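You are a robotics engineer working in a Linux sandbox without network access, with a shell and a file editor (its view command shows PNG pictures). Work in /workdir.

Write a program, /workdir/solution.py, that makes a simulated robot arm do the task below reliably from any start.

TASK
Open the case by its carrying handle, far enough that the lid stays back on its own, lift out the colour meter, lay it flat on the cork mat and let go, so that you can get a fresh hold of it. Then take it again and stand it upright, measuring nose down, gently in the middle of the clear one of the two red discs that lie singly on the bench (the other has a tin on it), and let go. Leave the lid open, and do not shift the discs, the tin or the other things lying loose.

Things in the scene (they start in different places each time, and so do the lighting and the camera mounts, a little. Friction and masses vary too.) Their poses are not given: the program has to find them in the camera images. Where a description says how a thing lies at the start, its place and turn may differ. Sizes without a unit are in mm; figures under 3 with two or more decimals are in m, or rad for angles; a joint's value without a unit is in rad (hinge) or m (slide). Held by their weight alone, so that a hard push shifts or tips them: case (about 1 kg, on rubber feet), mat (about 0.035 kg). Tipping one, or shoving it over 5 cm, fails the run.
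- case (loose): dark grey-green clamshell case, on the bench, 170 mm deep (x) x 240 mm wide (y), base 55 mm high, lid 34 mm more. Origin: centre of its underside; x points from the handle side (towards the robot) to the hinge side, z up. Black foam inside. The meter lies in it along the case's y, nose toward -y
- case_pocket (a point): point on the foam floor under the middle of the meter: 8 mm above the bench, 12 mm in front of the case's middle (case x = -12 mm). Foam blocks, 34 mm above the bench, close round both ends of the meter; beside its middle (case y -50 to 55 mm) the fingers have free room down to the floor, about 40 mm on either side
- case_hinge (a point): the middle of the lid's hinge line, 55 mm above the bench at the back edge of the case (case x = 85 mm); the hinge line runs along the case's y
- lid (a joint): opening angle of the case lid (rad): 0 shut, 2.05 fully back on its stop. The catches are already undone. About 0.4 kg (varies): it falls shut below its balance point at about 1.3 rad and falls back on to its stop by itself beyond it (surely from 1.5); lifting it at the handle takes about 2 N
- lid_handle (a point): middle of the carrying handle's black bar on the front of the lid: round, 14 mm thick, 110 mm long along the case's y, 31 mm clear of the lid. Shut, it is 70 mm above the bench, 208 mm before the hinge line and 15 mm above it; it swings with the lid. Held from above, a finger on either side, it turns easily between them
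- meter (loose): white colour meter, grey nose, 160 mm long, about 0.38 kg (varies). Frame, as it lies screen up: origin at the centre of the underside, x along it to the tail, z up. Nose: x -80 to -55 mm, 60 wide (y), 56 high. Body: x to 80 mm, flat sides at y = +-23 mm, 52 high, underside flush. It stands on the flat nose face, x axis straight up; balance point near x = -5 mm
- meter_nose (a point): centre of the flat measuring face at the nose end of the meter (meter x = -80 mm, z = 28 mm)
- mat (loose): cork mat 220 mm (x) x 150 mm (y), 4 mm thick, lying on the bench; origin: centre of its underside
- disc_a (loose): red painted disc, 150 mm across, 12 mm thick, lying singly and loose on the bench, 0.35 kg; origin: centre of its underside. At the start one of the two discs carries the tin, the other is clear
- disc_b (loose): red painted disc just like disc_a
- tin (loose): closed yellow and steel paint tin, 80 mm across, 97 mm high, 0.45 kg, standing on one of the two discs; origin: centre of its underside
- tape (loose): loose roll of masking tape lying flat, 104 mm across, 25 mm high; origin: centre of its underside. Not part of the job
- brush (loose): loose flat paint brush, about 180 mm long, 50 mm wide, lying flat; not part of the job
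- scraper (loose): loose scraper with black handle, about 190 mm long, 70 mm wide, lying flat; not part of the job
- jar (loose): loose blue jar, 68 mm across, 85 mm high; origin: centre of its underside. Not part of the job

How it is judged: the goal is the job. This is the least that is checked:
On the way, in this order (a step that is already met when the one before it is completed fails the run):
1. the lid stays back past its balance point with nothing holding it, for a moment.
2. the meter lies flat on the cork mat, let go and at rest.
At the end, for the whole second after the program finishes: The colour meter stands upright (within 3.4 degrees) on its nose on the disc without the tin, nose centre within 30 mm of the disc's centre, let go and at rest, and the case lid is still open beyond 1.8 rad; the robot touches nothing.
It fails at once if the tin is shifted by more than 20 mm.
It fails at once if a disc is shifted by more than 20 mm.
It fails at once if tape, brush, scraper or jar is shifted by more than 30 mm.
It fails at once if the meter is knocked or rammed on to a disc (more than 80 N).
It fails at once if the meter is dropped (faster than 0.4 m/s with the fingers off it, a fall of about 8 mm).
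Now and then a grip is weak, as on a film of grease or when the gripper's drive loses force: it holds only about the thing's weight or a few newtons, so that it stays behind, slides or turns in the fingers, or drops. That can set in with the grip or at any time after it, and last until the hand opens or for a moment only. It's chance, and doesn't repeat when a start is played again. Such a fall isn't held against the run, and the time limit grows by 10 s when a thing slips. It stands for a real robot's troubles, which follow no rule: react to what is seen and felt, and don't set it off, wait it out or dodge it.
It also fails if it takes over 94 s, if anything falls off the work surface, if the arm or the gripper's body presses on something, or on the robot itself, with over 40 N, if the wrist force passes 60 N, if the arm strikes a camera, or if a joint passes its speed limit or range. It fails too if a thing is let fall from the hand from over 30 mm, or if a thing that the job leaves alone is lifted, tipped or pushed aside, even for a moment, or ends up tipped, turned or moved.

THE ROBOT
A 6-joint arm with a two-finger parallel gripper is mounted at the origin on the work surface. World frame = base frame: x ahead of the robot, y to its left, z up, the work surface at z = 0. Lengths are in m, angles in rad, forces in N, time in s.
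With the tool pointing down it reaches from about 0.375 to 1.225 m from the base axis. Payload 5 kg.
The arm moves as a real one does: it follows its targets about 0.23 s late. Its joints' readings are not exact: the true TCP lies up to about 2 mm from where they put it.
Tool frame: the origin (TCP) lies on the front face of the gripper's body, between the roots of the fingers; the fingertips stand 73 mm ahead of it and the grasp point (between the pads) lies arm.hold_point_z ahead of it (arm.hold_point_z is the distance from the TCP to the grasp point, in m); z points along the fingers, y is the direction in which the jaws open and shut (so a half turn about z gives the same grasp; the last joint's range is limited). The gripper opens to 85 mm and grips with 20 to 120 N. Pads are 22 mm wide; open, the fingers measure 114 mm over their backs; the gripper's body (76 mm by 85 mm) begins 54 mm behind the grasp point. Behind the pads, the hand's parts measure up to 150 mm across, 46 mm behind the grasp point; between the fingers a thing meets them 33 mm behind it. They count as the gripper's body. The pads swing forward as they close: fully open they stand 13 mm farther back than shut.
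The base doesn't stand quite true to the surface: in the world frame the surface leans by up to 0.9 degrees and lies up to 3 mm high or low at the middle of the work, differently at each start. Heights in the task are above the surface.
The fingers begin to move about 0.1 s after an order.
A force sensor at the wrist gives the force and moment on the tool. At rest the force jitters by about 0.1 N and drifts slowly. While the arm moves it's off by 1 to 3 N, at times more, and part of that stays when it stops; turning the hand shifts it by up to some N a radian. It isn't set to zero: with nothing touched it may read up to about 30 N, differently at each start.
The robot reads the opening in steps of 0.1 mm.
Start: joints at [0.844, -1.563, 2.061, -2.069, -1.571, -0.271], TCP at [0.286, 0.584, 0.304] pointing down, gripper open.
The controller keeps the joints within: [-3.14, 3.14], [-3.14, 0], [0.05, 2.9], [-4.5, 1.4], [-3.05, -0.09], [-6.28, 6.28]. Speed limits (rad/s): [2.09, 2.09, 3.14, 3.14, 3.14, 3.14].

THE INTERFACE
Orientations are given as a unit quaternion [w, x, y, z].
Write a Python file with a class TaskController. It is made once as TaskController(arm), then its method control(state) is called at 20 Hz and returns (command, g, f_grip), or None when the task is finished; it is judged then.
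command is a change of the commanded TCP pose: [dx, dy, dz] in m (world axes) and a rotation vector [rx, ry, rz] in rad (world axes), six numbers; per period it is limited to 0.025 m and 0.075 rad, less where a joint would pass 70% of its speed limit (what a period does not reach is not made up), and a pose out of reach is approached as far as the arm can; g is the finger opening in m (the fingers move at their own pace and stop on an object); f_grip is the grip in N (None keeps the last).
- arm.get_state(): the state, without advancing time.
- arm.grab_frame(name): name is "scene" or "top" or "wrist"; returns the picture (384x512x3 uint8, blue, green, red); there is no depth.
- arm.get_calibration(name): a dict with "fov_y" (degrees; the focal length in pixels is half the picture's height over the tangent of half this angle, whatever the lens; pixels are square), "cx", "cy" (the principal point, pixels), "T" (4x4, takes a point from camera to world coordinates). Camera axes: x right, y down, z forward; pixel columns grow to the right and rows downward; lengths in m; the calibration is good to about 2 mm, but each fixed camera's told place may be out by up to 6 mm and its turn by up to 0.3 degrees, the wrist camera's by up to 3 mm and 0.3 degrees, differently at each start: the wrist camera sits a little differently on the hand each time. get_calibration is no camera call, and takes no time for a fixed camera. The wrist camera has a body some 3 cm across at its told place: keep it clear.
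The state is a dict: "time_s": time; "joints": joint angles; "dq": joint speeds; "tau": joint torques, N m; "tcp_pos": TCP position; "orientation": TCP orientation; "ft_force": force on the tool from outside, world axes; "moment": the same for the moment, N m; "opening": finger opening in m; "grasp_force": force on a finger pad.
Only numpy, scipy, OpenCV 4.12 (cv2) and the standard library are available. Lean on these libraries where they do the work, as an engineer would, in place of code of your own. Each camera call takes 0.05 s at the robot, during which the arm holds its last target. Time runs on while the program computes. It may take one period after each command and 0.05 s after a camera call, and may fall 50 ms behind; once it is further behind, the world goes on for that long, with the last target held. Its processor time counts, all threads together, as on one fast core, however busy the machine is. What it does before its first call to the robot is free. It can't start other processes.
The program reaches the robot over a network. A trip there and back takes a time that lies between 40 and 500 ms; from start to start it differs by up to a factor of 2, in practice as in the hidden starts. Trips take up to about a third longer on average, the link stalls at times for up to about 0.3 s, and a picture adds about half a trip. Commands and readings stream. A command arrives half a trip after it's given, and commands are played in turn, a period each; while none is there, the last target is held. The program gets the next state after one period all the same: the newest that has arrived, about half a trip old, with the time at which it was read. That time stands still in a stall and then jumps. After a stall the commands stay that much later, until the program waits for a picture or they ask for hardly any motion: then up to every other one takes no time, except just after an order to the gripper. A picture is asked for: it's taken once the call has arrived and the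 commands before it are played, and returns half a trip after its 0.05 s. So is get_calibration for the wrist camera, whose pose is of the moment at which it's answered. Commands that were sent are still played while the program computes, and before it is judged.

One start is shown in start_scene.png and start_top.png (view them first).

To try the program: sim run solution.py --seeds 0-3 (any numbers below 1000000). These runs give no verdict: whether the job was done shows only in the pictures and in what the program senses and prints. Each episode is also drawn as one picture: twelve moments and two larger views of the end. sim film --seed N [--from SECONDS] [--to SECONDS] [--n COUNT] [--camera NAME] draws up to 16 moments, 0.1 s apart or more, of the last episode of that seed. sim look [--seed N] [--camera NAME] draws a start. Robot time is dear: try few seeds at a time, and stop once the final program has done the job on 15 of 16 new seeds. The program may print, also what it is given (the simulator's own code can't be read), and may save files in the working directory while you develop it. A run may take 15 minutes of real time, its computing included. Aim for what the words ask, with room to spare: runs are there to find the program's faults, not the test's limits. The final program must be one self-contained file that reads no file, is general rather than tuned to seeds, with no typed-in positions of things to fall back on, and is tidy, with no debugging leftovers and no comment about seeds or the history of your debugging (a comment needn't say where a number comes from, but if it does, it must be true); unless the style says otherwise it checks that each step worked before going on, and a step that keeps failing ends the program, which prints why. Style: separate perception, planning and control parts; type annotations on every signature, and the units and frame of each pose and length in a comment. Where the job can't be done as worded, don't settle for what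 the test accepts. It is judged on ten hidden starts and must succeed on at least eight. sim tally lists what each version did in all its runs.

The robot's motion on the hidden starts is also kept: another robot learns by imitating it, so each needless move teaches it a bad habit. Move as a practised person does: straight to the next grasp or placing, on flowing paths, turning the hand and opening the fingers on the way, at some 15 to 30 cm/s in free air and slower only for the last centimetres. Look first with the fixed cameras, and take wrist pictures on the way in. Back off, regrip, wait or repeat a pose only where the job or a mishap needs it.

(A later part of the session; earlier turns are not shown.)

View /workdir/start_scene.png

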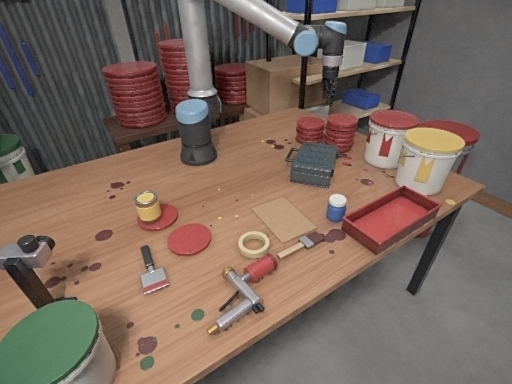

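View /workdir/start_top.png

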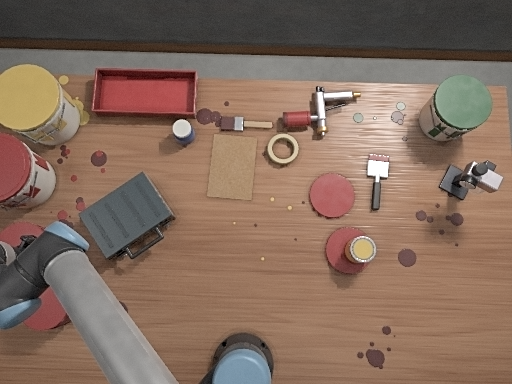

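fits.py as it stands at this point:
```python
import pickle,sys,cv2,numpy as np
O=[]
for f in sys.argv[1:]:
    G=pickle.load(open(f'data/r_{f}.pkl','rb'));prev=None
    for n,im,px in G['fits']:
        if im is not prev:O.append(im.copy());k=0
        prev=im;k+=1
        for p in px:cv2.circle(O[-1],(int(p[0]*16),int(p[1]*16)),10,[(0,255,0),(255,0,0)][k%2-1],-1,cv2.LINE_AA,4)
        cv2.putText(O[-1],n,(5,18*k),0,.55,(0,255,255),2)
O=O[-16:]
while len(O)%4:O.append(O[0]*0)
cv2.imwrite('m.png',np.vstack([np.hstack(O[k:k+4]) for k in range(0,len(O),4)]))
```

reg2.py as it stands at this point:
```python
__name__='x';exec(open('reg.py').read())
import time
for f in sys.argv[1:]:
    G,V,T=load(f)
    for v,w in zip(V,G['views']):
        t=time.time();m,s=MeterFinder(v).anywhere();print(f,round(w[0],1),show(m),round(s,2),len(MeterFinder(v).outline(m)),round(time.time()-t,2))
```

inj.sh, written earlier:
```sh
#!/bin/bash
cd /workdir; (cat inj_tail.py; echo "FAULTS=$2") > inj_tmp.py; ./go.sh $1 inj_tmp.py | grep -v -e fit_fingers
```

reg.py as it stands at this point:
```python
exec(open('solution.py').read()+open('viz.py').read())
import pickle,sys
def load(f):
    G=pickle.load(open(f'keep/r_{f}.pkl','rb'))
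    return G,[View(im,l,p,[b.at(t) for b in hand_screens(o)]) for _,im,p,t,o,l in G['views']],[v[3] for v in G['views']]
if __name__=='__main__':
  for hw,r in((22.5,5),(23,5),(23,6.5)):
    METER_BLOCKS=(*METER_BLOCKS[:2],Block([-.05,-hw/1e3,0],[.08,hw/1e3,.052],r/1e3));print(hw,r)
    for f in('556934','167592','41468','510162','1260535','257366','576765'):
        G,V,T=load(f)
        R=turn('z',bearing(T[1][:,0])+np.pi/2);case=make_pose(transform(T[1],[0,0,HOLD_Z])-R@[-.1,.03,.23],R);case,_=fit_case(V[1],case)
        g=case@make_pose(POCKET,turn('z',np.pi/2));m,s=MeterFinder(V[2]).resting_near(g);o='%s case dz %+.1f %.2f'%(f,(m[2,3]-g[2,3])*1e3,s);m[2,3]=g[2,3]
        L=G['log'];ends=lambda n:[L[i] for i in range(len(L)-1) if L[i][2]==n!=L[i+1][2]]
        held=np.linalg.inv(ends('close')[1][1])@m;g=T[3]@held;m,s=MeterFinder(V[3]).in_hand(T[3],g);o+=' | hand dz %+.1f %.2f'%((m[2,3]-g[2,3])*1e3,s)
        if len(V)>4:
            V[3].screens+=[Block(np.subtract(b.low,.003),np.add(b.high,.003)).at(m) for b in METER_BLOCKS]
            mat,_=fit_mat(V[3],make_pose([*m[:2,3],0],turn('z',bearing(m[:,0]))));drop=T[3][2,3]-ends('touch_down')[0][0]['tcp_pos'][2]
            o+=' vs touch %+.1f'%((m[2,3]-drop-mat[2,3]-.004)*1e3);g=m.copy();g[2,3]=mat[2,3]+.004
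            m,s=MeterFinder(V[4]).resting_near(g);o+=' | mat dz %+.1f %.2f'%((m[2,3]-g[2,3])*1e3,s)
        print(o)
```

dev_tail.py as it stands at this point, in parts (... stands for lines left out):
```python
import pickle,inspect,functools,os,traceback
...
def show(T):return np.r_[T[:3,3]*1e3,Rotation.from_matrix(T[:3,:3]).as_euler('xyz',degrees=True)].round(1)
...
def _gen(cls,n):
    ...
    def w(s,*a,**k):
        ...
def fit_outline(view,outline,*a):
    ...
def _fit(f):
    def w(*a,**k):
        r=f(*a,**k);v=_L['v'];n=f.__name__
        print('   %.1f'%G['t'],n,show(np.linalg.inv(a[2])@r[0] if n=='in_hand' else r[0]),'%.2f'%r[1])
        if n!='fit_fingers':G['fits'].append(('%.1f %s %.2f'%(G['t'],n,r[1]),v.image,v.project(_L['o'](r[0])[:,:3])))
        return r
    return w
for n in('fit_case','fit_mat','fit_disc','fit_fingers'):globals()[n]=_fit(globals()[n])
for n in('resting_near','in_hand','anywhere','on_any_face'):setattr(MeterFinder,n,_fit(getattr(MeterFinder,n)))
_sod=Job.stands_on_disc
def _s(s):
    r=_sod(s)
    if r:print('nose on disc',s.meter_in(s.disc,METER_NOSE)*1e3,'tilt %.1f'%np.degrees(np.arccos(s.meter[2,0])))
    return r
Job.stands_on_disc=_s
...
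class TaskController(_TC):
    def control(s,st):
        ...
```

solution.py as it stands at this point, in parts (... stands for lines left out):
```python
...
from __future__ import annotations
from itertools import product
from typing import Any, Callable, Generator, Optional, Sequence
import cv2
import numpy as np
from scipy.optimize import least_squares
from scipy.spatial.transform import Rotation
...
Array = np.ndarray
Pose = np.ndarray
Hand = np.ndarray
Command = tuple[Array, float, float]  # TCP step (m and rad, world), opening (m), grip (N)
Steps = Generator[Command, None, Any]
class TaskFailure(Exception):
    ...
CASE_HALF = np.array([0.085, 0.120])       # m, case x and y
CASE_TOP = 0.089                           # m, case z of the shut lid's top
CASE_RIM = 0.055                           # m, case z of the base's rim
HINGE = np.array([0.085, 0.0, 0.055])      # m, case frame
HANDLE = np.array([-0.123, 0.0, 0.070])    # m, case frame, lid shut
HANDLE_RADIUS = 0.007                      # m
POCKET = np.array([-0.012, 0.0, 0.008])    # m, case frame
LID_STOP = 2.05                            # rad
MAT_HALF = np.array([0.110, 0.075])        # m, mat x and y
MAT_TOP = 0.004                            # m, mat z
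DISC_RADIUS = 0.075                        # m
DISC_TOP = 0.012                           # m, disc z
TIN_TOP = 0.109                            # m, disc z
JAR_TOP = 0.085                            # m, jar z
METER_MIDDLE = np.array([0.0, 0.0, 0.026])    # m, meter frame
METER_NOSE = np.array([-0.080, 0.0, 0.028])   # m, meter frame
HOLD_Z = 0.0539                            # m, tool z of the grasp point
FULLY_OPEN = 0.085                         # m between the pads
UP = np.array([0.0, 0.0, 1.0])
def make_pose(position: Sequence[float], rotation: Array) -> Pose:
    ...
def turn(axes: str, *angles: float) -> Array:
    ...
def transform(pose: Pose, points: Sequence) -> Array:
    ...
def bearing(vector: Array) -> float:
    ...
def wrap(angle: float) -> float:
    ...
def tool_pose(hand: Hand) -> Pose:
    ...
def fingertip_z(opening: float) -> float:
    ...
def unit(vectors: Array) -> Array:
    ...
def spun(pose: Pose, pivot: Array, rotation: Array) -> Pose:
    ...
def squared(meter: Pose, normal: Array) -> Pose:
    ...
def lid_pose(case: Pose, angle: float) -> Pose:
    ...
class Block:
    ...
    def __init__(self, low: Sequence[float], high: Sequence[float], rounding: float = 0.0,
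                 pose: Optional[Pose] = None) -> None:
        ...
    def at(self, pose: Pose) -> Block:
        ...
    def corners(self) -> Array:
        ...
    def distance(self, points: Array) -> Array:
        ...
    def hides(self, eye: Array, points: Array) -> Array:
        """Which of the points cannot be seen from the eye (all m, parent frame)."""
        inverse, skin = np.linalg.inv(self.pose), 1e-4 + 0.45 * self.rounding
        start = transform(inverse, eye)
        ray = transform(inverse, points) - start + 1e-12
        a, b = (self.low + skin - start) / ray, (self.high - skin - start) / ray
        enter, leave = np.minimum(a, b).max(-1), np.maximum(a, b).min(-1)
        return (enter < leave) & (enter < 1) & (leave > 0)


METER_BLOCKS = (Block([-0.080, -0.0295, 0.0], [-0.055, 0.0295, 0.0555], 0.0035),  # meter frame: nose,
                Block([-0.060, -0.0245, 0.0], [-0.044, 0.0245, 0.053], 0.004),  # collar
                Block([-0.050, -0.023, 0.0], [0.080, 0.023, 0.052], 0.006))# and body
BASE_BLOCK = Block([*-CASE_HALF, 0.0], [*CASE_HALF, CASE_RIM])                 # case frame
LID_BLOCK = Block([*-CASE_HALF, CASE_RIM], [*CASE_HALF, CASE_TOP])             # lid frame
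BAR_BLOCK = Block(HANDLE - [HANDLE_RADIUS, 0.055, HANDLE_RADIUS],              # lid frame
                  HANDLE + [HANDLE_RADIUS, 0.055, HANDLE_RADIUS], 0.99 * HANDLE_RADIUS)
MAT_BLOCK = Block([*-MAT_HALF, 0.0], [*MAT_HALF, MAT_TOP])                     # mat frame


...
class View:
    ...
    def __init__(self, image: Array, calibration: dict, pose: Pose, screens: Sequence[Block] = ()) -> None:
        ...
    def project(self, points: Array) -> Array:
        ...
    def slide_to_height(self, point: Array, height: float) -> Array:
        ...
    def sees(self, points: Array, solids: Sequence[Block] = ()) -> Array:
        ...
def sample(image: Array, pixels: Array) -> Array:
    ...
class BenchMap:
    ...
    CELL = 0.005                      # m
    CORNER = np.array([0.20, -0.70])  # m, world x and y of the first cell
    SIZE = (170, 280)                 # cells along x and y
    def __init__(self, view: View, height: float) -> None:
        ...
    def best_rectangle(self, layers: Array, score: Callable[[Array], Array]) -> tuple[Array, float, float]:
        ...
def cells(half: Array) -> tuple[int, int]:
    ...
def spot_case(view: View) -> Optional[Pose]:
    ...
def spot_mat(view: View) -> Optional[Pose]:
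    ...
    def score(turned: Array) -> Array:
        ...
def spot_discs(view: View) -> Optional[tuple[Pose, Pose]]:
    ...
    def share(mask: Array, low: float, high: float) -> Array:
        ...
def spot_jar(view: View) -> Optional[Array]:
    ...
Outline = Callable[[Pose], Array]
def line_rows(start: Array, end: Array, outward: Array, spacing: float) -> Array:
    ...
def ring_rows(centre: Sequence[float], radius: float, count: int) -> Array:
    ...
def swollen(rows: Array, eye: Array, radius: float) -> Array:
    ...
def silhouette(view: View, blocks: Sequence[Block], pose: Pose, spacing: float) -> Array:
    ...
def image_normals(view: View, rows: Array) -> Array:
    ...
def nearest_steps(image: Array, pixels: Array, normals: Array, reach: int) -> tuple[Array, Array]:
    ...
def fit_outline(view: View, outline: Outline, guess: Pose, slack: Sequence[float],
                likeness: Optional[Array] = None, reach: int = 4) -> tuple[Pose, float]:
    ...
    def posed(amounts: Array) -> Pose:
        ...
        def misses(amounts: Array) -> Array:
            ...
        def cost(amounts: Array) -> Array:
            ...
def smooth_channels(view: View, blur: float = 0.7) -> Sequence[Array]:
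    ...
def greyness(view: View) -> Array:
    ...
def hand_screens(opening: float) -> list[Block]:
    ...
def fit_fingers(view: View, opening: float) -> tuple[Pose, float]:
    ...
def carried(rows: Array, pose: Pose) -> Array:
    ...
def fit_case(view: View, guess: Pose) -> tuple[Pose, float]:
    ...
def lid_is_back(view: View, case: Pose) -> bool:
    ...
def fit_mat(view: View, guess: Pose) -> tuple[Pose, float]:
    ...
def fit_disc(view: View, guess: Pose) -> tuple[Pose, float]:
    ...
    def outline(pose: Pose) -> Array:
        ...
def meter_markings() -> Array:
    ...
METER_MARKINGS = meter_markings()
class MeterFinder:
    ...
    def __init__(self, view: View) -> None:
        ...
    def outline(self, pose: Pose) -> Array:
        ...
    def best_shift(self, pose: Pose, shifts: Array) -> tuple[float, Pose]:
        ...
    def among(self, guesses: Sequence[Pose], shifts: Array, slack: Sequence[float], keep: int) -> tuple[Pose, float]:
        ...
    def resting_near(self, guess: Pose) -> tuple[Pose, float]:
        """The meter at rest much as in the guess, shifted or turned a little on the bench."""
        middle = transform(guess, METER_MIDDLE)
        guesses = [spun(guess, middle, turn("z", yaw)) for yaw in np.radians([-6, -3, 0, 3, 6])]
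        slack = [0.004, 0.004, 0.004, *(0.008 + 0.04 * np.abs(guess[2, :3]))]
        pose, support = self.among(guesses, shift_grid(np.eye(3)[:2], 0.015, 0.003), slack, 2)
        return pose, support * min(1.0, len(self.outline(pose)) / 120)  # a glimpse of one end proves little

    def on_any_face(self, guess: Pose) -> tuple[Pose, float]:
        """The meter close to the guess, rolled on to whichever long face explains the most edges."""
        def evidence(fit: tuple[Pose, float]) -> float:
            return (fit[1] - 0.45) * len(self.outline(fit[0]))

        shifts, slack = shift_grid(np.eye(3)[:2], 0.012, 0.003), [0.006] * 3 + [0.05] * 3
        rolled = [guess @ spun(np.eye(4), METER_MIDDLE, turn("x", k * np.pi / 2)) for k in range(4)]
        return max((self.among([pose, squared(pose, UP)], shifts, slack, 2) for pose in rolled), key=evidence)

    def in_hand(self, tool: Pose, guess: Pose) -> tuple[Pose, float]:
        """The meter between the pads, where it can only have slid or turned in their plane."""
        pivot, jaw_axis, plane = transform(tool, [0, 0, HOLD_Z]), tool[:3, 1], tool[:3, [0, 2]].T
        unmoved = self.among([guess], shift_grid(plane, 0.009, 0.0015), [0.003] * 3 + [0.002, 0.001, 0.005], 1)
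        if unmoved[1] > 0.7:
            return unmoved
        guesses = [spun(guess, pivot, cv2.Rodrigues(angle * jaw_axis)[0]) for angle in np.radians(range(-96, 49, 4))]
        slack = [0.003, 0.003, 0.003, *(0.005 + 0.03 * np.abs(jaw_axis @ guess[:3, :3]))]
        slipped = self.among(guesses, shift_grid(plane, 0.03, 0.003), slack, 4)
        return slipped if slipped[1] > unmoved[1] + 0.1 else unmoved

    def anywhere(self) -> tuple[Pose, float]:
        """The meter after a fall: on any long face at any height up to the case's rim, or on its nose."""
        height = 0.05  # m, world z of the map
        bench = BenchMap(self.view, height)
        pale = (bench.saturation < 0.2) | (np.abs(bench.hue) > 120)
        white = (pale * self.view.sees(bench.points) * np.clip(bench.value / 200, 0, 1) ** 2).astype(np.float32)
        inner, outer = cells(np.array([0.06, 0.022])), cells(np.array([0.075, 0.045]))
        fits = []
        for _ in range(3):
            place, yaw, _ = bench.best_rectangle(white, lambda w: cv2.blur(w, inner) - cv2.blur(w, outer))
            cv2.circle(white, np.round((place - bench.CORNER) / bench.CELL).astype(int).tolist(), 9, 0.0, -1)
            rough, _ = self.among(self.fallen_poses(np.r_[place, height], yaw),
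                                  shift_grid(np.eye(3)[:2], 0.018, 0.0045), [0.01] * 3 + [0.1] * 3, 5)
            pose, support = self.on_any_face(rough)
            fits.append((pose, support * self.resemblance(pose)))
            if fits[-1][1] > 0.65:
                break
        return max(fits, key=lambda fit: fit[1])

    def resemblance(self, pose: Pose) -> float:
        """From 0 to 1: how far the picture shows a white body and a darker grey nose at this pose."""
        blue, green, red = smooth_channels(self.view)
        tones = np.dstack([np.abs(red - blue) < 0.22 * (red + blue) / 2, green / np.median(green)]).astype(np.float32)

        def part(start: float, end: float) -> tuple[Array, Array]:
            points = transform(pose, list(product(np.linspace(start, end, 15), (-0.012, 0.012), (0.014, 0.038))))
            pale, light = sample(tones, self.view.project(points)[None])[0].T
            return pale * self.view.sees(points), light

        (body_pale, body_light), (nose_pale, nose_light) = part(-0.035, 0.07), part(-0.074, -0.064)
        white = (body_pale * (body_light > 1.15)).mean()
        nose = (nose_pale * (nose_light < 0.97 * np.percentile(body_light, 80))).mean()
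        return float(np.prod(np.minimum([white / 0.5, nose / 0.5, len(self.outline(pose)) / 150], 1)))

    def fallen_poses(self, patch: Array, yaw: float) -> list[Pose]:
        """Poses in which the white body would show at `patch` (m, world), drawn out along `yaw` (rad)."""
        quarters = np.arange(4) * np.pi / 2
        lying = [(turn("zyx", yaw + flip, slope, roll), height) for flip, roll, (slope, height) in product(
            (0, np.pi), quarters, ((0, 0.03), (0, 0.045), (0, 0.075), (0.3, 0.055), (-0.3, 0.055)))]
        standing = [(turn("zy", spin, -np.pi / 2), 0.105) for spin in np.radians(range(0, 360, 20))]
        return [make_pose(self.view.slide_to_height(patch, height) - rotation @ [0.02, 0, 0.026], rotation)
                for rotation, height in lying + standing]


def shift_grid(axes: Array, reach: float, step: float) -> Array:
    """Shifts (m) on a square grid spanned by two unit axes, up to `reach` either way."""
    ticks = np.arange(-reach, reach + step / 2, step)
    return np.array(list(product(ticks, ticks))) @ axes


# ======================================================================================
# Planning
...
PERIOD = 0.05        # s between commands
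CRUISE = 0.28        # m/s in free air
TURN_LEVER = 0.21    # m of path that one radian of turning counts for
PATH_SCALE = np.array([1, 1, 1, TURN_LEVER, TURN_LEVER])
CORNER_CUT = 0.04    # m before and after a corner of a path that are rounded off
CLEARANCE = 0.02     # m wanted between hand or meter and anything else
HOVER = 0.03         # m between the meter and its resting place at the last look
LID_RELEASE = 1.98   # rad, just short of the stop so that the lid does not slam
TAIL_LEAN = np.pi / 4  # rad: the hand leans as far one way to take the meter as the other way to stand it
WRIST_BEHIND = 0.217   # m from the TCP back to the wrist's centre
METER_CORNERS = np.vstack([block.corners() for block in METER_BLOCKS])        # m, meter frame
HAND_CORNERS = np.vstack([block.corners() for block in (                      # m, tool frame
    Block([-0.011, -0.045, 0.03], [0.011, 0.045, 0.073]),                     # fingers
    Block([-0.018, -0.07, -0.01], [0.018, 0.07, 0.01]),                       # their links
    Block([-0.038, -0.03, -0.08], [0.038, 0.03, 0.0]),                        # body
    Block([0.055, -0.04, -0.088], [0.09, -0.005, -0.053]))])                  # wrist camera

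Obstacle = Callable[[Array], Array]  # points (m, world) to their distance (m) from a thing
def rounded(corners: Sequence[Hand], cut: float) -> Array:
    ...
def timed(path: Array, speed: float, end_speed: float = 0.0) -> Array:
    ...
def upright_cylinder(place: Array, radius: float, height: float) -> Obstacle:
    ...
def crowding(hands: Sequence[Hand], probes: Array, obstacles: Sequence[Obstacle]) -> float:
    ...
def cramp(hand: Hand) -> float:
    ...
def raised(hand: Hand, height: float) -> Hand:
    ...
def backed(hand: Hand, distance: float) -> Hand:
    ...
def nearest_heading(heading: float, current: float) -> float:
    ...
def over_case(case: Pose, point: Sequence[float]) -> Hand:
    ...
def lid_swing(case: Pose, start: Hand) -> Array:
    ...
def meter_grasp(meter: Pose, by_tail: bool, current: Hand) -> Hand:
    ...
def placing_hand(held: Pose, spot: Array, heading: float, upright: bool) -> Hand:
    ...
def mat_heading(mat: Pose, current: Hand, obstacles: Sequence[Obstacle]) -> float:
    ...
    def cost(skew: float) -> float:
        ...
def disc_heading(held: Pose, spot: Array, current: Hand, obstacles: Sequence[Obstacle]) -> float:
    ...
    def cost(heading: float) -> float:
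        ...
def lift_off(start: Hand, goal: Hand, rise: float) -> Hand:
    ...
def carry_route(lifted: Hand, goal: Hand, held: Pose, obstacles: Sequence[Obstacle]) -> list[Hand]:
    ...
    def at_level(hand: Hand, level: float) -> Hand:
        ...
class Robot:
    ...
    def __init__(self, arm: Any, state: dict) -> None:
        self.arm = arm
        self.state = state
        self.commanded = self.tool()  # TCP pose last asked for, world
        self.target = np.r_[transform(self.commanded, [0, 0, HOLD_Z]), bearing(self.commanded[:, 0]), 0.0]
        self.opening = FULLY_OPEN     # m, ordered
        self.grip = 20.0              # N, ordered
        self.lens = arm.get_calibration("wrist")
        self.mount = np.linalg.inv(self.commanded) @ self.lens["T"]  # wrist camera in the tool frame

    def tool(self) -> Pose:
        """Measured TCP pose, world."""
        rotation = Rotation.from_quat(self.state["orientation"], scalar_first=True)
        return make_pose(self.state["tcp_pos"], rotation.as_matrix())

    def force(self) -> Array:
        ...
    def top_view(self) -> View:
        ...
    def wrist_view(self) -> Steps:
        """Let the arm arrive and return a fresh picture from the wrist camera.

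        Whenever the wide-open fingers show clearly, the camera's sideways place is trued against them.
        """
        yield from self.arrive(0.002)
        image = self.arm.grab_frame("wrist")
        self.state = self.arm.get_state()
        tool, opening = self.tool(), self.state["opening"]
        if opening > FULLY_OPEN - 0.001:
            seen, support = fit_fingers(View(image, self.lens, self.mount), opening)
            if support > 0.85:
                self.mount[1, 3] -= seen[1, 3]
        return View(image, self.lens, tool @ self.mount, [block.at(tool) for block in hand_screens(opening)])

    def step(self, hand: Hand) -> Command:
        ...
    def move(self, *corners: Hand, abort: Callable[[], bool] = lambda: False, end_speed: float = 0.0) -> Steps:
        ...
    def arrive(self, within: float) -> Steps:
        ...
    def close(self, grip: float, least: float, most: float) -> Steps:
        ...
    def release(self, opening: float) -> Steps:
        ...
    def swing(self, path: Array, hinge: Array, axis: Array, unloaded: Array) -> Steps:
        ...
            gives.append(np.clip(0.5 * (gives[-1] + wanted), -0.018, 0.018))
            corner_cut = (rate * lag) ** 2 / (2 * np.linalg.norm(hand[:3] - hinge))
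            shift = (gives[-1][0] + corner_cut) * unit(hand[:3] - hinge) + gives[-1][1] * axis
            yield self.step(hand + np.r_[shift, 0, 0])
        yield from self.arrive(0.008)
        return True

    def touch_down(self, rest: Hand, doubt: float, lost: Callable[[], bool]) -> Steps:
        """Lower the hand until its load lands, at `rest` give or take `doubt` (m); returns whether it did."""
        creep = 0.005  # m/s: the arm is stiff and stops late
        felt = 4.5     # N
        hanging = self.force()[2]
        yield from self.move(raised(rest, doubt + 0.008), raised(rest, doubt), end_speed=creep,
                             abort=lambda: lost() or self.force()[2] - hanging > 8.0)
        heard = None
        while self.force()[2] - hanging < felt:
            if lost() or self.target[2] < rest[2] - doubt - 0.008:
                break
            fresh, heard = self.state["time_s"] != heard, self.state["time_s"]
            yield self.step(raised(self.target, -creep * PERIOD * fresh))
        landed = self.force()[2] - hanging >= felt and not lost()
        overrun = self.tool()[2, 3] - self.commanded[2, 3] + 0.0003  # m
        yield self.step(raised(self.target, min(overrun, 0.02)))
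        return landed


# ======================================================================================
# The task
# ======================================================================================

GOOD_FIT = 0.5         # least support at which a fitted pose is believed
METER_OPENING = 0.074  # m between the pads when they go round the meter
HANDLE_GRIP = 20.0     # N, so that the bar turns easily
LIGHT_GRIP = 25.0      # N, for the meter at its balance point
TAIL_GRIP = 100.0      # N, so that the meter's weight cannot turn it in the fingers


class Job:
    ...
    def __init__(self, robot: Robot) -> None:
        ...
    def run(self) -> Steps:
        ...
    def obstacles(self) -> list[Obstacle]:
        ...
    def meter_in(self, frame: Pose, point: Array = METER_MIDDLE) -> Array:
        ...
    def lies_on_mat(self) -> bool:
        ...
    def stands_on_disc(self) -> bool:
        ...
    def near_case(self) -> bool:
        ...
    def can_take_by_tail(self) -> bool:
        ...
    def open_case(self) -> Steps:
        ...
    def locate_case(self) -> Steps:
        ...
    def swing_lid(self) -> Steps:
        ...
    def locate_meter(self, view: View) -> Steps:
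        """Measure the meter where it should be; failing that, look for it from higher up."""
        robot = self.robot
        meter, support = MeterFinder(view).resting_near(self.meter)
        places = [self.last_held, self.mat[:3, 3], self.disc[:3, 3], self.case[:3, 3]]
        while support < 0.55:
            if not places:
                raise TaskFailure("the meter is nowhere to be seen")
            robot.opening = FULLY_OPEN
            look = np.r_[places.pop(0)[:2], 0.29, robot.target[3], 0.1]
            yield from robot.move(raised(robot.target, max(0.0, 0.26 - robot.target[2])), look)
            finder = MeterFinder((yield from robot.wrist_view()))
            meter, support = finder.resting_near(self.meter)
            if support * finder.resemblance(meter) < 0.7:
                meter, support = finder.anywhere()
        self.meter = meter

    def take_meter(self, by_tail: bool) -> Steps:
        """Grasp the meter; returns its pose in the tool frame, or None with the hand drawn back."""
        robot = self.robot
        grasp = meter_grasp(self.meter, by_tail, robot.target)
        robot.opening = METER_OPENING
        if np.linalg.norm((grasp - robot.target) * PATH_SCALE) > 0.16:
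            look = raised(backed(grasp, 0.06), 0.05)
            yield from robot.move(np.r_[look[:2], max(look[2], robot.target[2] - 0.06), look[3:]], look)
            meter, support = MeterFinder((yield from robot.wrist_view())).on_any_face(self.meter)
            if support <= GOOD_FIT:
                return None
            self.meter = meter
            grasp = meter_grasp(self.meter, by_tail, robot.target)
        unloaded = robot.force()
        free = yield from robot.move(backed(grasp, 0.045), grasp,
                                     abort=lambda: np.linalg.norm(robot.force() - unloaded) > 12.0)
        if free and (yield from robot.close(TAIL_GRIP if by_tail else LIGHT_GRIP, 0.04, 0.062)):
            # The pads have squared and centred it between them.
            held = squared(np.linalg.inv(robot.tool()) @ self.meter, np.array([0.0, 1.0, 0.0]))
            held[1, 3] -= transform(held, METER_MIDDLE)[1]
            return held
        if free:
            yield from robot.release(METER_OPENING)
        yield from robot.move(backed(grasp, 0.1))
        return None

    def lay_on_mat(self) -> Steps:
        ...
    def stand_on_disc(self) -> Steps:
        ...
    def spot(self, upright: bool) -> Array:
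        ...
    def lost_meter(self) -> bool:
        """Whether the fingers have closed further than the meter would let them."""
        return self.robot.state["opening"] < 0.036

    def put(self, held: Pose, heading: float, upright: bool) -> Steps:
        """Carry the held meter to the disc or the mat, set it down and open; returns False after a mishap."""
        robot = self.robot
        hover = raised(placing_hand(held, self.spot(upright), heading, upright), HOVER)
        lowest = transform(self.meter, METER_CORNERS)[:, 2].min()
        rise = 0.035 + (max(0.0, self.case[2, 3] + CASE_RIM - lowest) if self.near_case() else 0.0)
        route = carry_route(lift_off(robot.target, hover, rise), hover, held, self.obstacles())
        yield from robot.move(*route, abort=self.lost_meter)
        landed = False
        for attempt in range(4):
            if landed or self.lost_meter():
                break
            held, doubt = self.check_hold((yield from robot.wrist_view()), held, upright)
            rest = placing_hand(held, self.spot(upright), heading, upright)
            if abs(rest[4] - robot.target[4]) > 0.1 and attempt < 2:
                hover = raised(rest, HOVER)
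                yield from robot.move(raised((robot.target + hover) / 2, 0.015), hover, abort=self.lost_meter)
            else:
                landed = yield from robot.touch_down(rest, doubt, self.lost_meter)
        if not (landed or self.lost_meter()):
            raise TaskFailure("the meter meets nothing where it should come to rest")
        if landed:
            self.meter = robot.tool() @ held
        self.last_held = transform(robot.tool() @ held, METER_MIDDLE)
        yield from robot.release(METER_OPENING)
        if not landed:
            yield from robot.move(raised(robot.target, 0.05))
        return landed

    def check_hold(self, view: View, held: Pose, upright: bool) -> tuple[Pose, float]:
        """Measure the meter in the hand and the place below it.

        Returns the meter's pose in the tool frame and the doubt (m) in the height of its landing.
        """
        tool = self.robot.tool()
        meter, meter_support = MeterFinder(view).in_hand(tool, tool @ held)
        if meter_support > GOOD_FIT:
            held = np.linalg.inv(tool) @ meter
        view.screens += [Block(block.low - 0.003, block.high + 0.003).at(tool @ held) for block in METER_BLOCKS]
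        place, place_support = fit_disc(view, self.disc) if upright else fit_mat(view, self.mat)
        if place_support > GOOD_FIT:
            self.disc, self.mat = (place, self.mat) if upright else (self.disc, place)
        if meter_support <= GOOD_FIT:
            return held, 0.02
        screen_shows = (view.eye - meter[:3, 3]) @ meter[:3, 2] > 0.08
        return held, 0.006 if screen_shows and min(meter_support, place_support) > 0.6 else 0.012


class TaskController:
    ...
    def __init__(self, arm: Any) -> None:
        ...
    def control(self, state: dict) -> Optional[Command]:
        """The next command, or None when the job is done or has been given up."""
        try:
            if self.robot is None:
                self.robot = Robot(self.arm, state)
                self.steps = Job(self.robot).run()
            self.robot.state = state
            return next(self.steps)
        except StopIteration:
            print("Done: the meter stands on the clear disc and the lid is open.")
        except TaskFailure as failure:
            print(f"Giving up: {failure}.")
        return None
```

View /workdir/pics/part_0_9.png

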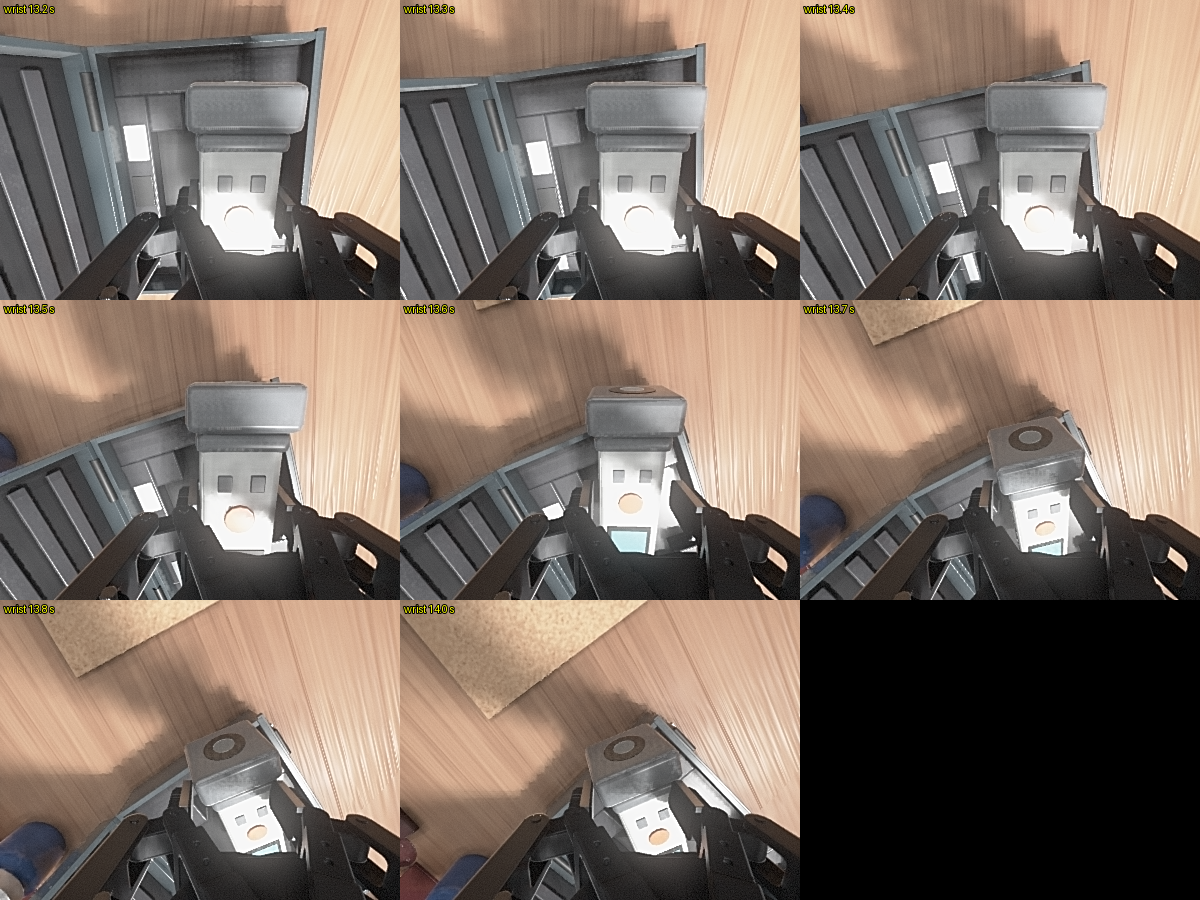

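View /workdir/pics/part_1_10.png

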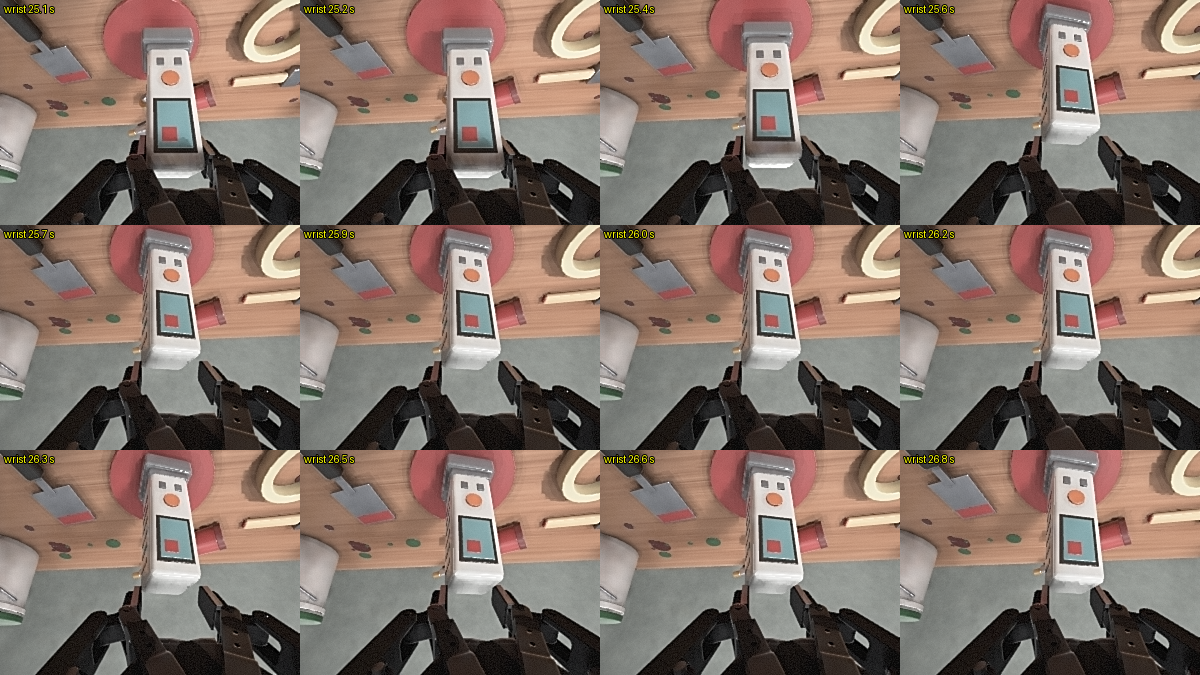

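```bash
cd /workdir; python3 - <<'E'
exec(open('ed.py').read())
between("    def touch_down","\n\n# =====",'''    def touch_down(self, rest: Hand, doubt: float, lost: Callable[[], bool]) -> Steps:
        """Lower the hand until its load lands, at `rest` give or take `doubt` (m); returns whether it did."""
        creep = 0.005  # m/s: the arm is stiff and stops late
        felt = 2.3     # N above the recent readings
        hanging = self.force()[2]
        yield from self.move(raised(rest, doubt + 0.008), raised(rest, doubt), end_speed=creep,
                             abort=lambda: lost() or self.force()[2] - hanging > 8.0)
        readings = [hanging + 2.0] * 12  # N; set high at first, as the sensor is noisy until the arm has slowed
        while not lost() and self.target[2] > rest[2] - doubt - 0.008:
            level = np.median(readings[-12:]) + felt
            if self.force()[2] > level:
                yield self.step(raised(self.target, min(self.tool()[2, 3] - self.commanded[2, 3], 0.02)))
                yield self.step(self.target)
                if self.force()[2] > level:
                    return not lost()
            if self.fresh:
                readings.append(self.force()[2])
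            yield self.step(raised(self.target, -creep * PERIOD if self.fresh else 0.0))
        return False
''')
rep('''    def tool(self) -> Pose:''','''    def update(self, state: dict) -> None:
        """Take in the newest state."""
        self.fresh = state["time_s"] > self.state["time_s"]
        self.state = state
        if state["grasp_force"] > 0.3:
            self.pads_loaded_at = state["time_s"]

    def tool(self) -> Pose:''')
rep("        self.commanded = self.tool()  # TCP","        self.fresh = True             # False while the link stalls\n        self.pads_loaded_at = 0.0     # s, when the pads last felt something\n        self.commanded = self.tool()  # TCP")
rep("        self.state = self.arm.get_state()\n","        self.update(self.arm.get_state())\n")
rep("self.robot.state = state","self.robot.update(state)")
between('''        """Whether the fingers have closed further''',"    def put(",'''        """Whether the fingers have closed further than the meter would let them, or have stopped feeling it."""
        state = self.robot.state
        return state["opening"] < 0.04 or state["time_s"] - self.robot.pads_loaded_at > 0.12

''')
between("        landed = False\n","    def check_hold",'''        for attempt in range(5):
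            if self.lost_meter():
                self.last_held = transform(robot.tool() @ held, METER_MIDDLE)
                robot.opening = FULLY_OPEN
                yield from robot.move(raised(robot.target, 0.07))
                return False
            seen, doubt = self.check_hold((yield from robot.wrist_view()), held, upright)
            yield robot.step(robot.target)  # brings the readings up to date
            if self.lost_meter() or (seen is None and attempt == 0):
                continue
            held = held if seen is None else seen
            rest = placing_hand(held, self.spot(upright), heading, upright)
            if abs(rest[4] - robot.target[4]) > 0.1 and attempt < 2:
                hover = raised(rest, HOVER)
                yield from robot.move(raised((robot.target + hover) / 2, 0.015), hover, abort=self.lost_meter)
            elif (yield from robot.touch_down(rest, doubt, self.lost_meter)):
                self.meter = robot.tool() @ held
                self.last_held = transform(self.meter, METER_MIDDLE)
                yield from robot.release(METER_OPENING)
                return True
        raise TaskFailure("the meter meets nothing where it should come to rest")

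''')
between("    def check_hold","\n\nclass TaskController",'''    def check_hold(self, view: View, held: Pose, upright: bool) -> tuple[Optional[Pose], float]:
        """Measure the meter in the hand and the disc or mat below it.

        Returns the meter's pose in the tool frame, if it was made out, and the doubt (m) in its landing height.
        """
        tool = self.robot.tool()
        meter, meter_support = MeterFinder(view).in_hand(tool, tool @ held)
        view.screens += [Block(block.low - 0.003, block.high + 0.003).at(meter) for block in METER_BLOCKS]
        place, place_support = fit_disc(view, self.disc) if upright else fit_mat(view, self.mat)
        if place_support > GOOD_FIT:
            self.disc, self.mat = (place, self.mat) if upright else (self.disc, place)
        if meter_support <= GOOD_FIT:
            return None, 0.03
        screen_shows = (view.eye - meter[:3, 3]) @ meter[:3, 2] > 0.08
        sharp = screen_shows and min(meter_support, place_support) > 0.6
        return np.linalg.inv(tool) @ meter, 0.0055 if sharp else 0.012
''')
save()
E
./inj.sh 9 "[(2,19,7,.055)]" ; ./inj.sh 10 "[(3,52,4,.055)]"
```

```text
seed 9: stopped at 22.05 s: the force at the wrist passed 60 N (22.05 s, 1.44 s of it while the program computed)
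  peaks (forces smoothed over 0.04 s; joint_speed as a share of its limit): {'wrist_N': 79.5, 'joint_speed': 0.48}
  printed:
    /workdir/data/r_568278.pkl
       3.5 fit_case [473.9 341.6  -2.4  -0.1  -0.1  10.6] 0.88
    5.1-5.5 close True dF 6 open 13.1 gf 21
    5.5-8.3 swing True dF 13 
    8.3-8.6 release None dF 5 
       10.5 resting_near [464.  340.7   5.2   0.1  -0.1 100.1] 0.79
    11.7-12.4 close True dF 18 open 45.8 gf 25
    INJECT 13.2917
       14.8 resting_near [459.6 344.3  -1.   -0.   -0.3  92.2] 0.37
       16.6 resting_near [457.2 324.9  14.2   0.2  -0.3 102.6] 0.32
       16.6 on_any_face [ 489.3  263.3   18.5   94.4  -25.6 -100. ] 0.83
       16.6 anywhere [ 489.3  263.3   18.5   94.4  -25.6 -100. ] 0.83
       20.7 on_any_face [ 440.7  258.1    9.1  -85.   -26.4 -100.1] 0.57
seed 9 drawn, picture: /workdir/pics/film_22_9.png
1 run
seed 10: ran (40.73 s, 2.55 s of it while the program computed)
  peaks (forces smoothed over 0.04 s; joint_speed as a share of its limit): {'wrist_N': 16.28, 'joint_speed': 0.48}
  printed:
    /workdir/data/r_356727.pkl
       3.8 fit_case [557.1 271.3   0.1   0.1   0.1   8.5] 0.85
    5.7-6.1 close True dF 7 open 13.2 gf 21
    6.1-9.0 swing True dF 14 
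    9.0-9.4 release None dF 2 
       11.3 resting_near [546.9 268.7   8.8   0.4  -0.4  99. ] 0.86
    12.6-13.3 close True dF 12 open 45.8 gf 26
       16.3 in_hand [ 0.1 -0.1  0.6 -0.   0.   0.1] 0.64
       16.3 fit_mat [459.   13.3   0.1  -0.    0.1  -2.4] 0.99
    16.9-18.6 touch_down True dF 4 landed +1.1 mm vs predicted, doubt 6
    18.6-18.9 release None dF 2 
       20.6 resting_near [457.2  12.3   5.5  -0.5  -0.   -5.3] 0.89
    21.6-22.3 close True dF 9 open 45.0 gf 101
    INJECT 24.9
       25.2 in_hand [-31.4   0.5   5.7  -0.4  -0.3  -0.1] 0.55
       25.2 fit_disc [ 673.6 -254.4   -2.9    0.     0.     0. ] 0.86
       27.1 resting_near [457.2  12.3   5.5  -0.5  -0.  -11.3] 0.00
       29.1 resting_near [473.5  20.2   7.3  -0.6  -0.    0.6] 0.27
       29.1 on_any_face [ 783.3 -630.2   40.2   88.3  -22.1  115.9] 0.74
       29.1 on_any_face [ 648.8 -277.6   94.   -83.6  -88.9  -19.8] 0.87
       29.1 anywhere [ 648.8 -277.6   94.   -83.6  -88.9  -19.8] 0.65
       32.1 on_any_face [ 682.8 -256.    90.3  177.6  -89.8  168.4] 0.81
    33.5-34.4 close True dF 3 open 45.0 gf 102
       35.5 in_hand [-0.8 -0.1 -0.7 -0.1  0.  -0.1] 0.81
       35.5 fit_disc [ 672.1 -254.6   -3.9    0.     0.     0. ] 0.89
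    35.8-37.5 touch_down True dF 5 landed +1.1 mm vs predicted, doubt 6
    37.5-37.8 release None dF 5 
       38.9 resting_near [ 697.6 -260.    89.9  163.   -89.6 -175.7] 0.87
    nose on disc [-1.2  0.8 13.6] tilt 0.4
    Done: the meter stands on the clear disc and the lid is open.
seed 10 drawn, picture: /workdir/pics/film_23_10.png
1 run
```

```bash
cd /workdir; cp data/r_568278.pkl keep/r_inj9.pkl; cp data/r_356727.pkl keep/r_inj10.pkl; python3 fits.py 568278 356727
```

View /workdir/m.png

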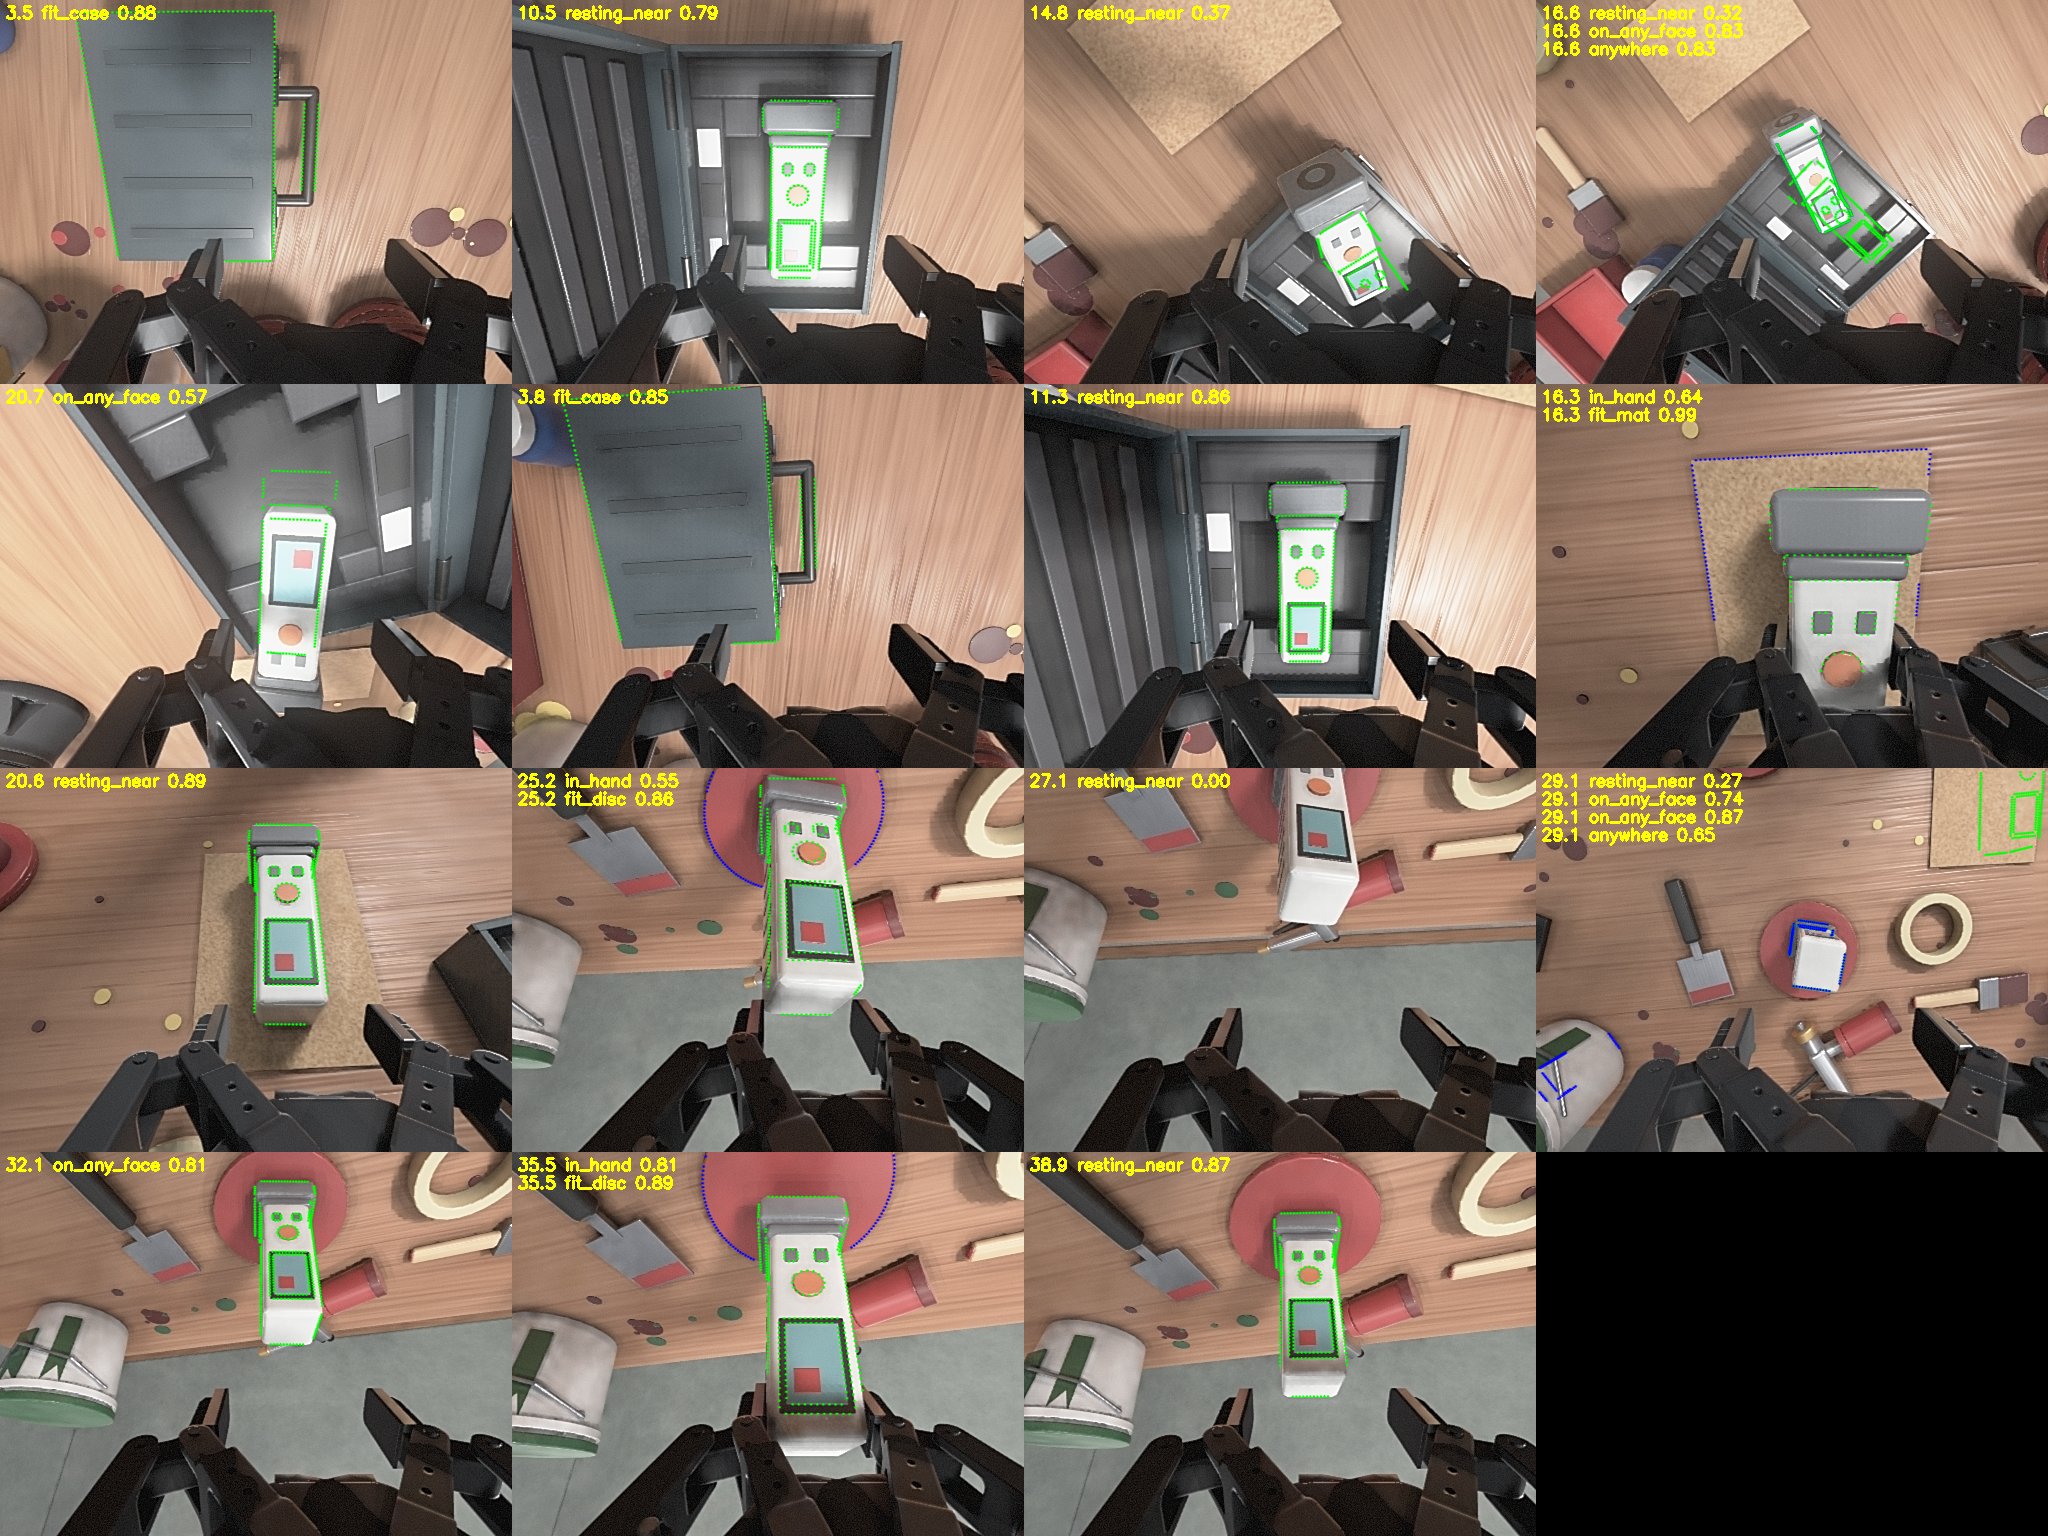

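```bash
cd /workdir; python3 - <<'E'
exec(open('ed.py').read())
between("    def on_any_face","    def in_hand",'''    def evidence(self, fit: tuple[Pose, float]) -> float:
        """How many more outline points a fit explains than chance would."""
        return (fit[1] - 0.45) * len(self.outline(fit[0]))

    def on_any_face(self, guess: Pose) -> tuple[Pose, float]:
        """The meter close to the guess, rolled on to whichever long face explains the most edges."""
        shifts, slack = shift_grid(np.eye(3)[:2], 0.012, 0.003), [0.006] * 3 + [0.05] * 3
        rolled = [guess @ spun(np.eye(4), METER_MIDDLE, turn("x", k * np.pi / 2)) for k in range(4)]
        fits = [self.among([pose, squared(pose, UP)], shifts, slack, 2) for pose in rolled]
        return max(((pose, support * self.plausibility(pose)) for pose, support in fits), key=self.evidence)

''')
between("    def anywhere","        blue, green, red = smooth_channels(self.view)\n        tones",'''    def fallen_near(self, place: Array) -> tuple[Pose, float]:
        """The meter after a fall over `place` (m, world x and y), however it has come to rest."""
        height = 0.05  # m, world z of the map
        bench = BenchMap(self.view, height)
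        wanted = self.view.sees(bench.points) & (np.linalg.norm(bench.points[..., :2] - place, axis=2) < 0.25)
        pale = (bench.saturation < 0.2) | (np.abs(bench.hue) > 120)
        white = (pale * wanted * np.clip(bench.value / 200, 0, 1) ** 2).astype(np.float32)
        inner, outer = cells(np.array([0.06, 0.022])), cells(np.array([0.075, 0.045]))
        shifts, slack = shift_grid(np.eye(3)[:2], 0.016, 0.004), [0.01] * 3 + [0.1] * 3
        fits = []
        for _ in range(2):
            patch, yaw, _ = bench.best_rectangle(white, lambda w: cv2.blur(w, inner) - cv2.blur(w, outer))
            cv2.circle(white, np.round((patch - bench.CORNER) / bench.CELL).astype(int).tolist(), 9, 0.0, -1)
            for guesses in self.fallen_poses(np.r_[patch, height], yaw):
                fits.append(self.on_any_face(self.among(guesses, shifts, slack, 5)[0]))
                if self.evidence(fits[-1]) > 85:
                    return fits[-1]
            if max(support for _, support in fits) > 0.7:
                break
        return max(fits, key=self.evidence)

    def plausibility(self, pose: Pose) -> float:
        """From 0 to 1: whether the pose is above the bench and shows a white body with a darker grey nose."""
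        if transform(pose, METER_CORNERS)[:, 2].min() < -0.022:
            return 0.0
''')
between("    def fallen_poses","\n\ndef shift_grid",'''    def fallen_poses(self, patch: Array, yaw: float) -> list[list[Pose]]:
        """Poses in which the white body would show at `patch` (m, world), drawn out along `yaw` (rad).

        They come in three groups: screen up, on another long face, and standing on the nose.
        """
        def posed(rotations: Sequence[Array], heights: Sequence[float]) -> list[Pose]:
            poses = [make_pose(self.view.slide_to_height(patch, height) - rotation @ [0.018, 0, 0.026], rotation)
                     for rotation, height in product(rotations, heights)]
            return [pose for pose in poses if -0.012 < transform(pose, METER_CORNERS)[:, 2].min() < CASE_RIM + 0.005]

        def lying(slopes: Sequence[float], rolls: Sequence[float]) -> list[Array]:
            return [turn("zyx", *angles) for angles in product((yaw, yaw + np.pi), slopes, rolls)]

        return [posed(lying(np.linspace(-0.6, 0.6, 9), (-0.25, 0, 0.25)), (0.03, 0.046, 0.062, 0.08)),
                posed(lying(np.linspace(-0.44, 0.44, 5), (np.pi / 2, np.pi, -np.pi / 2)), (0.03, 0.055, 0.08)),
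                posed([turn("zy", spin, -np.pi / 2) for spin in np.radians(range(0, 360, 15))], (0.105,))]
''')
s=s.replace("finder.resemblance","finder.plausibility").replace("finder.anywhere()","finder.fallen_near(look[:2])")
l="METER_CORNERS = np.vstack([block.corners() for block in METER_BLOCKS])        # m, meter frame\n"
rep(l,"");rep("BASE_BLOCK = ",l+"BASE_BLOCK = ")
rep("if unmoved[1] > 0.7:","if unmoved[1] > 0.62:")
rep("            if support <= GOOD_FIT:\n                return None","            if support <= SURE_FIT:\n                return None")
rep("while support < 0.55:","while support < SURE_FIT:")
rep("METER_OPENING = ","SURE_FIT = 0.57        # the same for a meter that the hand is about to reach for\nMETER_OPENING = ")
save()
E
sed -i "s/'anywhere','on_any_face'/'fallen_near'/" dev_tail.py
cat > reg2.py <<'E'
exec(open('reg.py').read().split("if __name__")[0])
import time
for f,ts in(('inj9',(14.8,16.6,20.7)),('inj10',(27.1,29.1,32.1)),('inj6',(23.6,31.1,32.9,35.3)),('inj8',(24.9,26.8,29.5)),('257366',(11.0,))):
    G,V,T=load(f)
    for v,w in zip(V,G['views']):
        if round(w[0],1) in ts:
            t=time.time();m,s=MeterFinder(v).fallen_near(w[3][:2,3]);print(f,round(w[0],1),show(m),round(s,2),len(MeterFinder(v).outline(m)),round(time.time()-t,2))
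E
python3 reg2.py
```

```text
inj9 14.8 [ 404.4  215.    60.7   65.3  -36.  -169.2] 0.47 179 3.97
inj9 16.6 [461.5 241.4  33.8  -4.8  20.6  80.1] 0.77 297 0.92
inj9 20.7 [436.9 246.6  44.4  88.4  20.5  80. ] 0.91 147 3.74
inj10 27.1 [ 675.6 -239.1   79.2  -18.7  -80.4 -162.6] 0.58 202 3.91
inj10 29.1 [ 645.7 -276.4   89.6  101.6  -88.5  154.6] 0.57 111 3.84
inj10 32.1 [ 684.5 -255.    88.2   -0.4  -89.7  -12.3] 0.85 331 4.34
inj6 23.6 [526.4 239.5   8.5   1.2  -1.8 119.3] 0.83 142 1.72
inj6 31.1 [ 414.8   36.3   74.6  -92.7  -33.  -127.4] 0.0 39 3.52
inj6 32.9 [445.6  39.4  -1.2   1.9  -2.8  49.8] 0.72 285 1.7
inj6 35.3 [446.7  35.1   4.2  -1.1  -0.6  50.1] 0.79 298 0.81
inj8 24.9 [ 507.3 -160.8   25.1   79.4    2.6  -10.6] 0.73 323 0.85
inj8 26.8 [ 506.  -160.7   21.1   77.6    2.5  -10.9] 0.8 316 0.85
inj8 29.5 [ 505.7 -159.7   24.6   89.5    7.4  -10.4] 0.69 172 3.71
257366 11.0 [ 569.   265.6   72.9 -108.9  -83.4  136.9] 0.51 110 3.47
```

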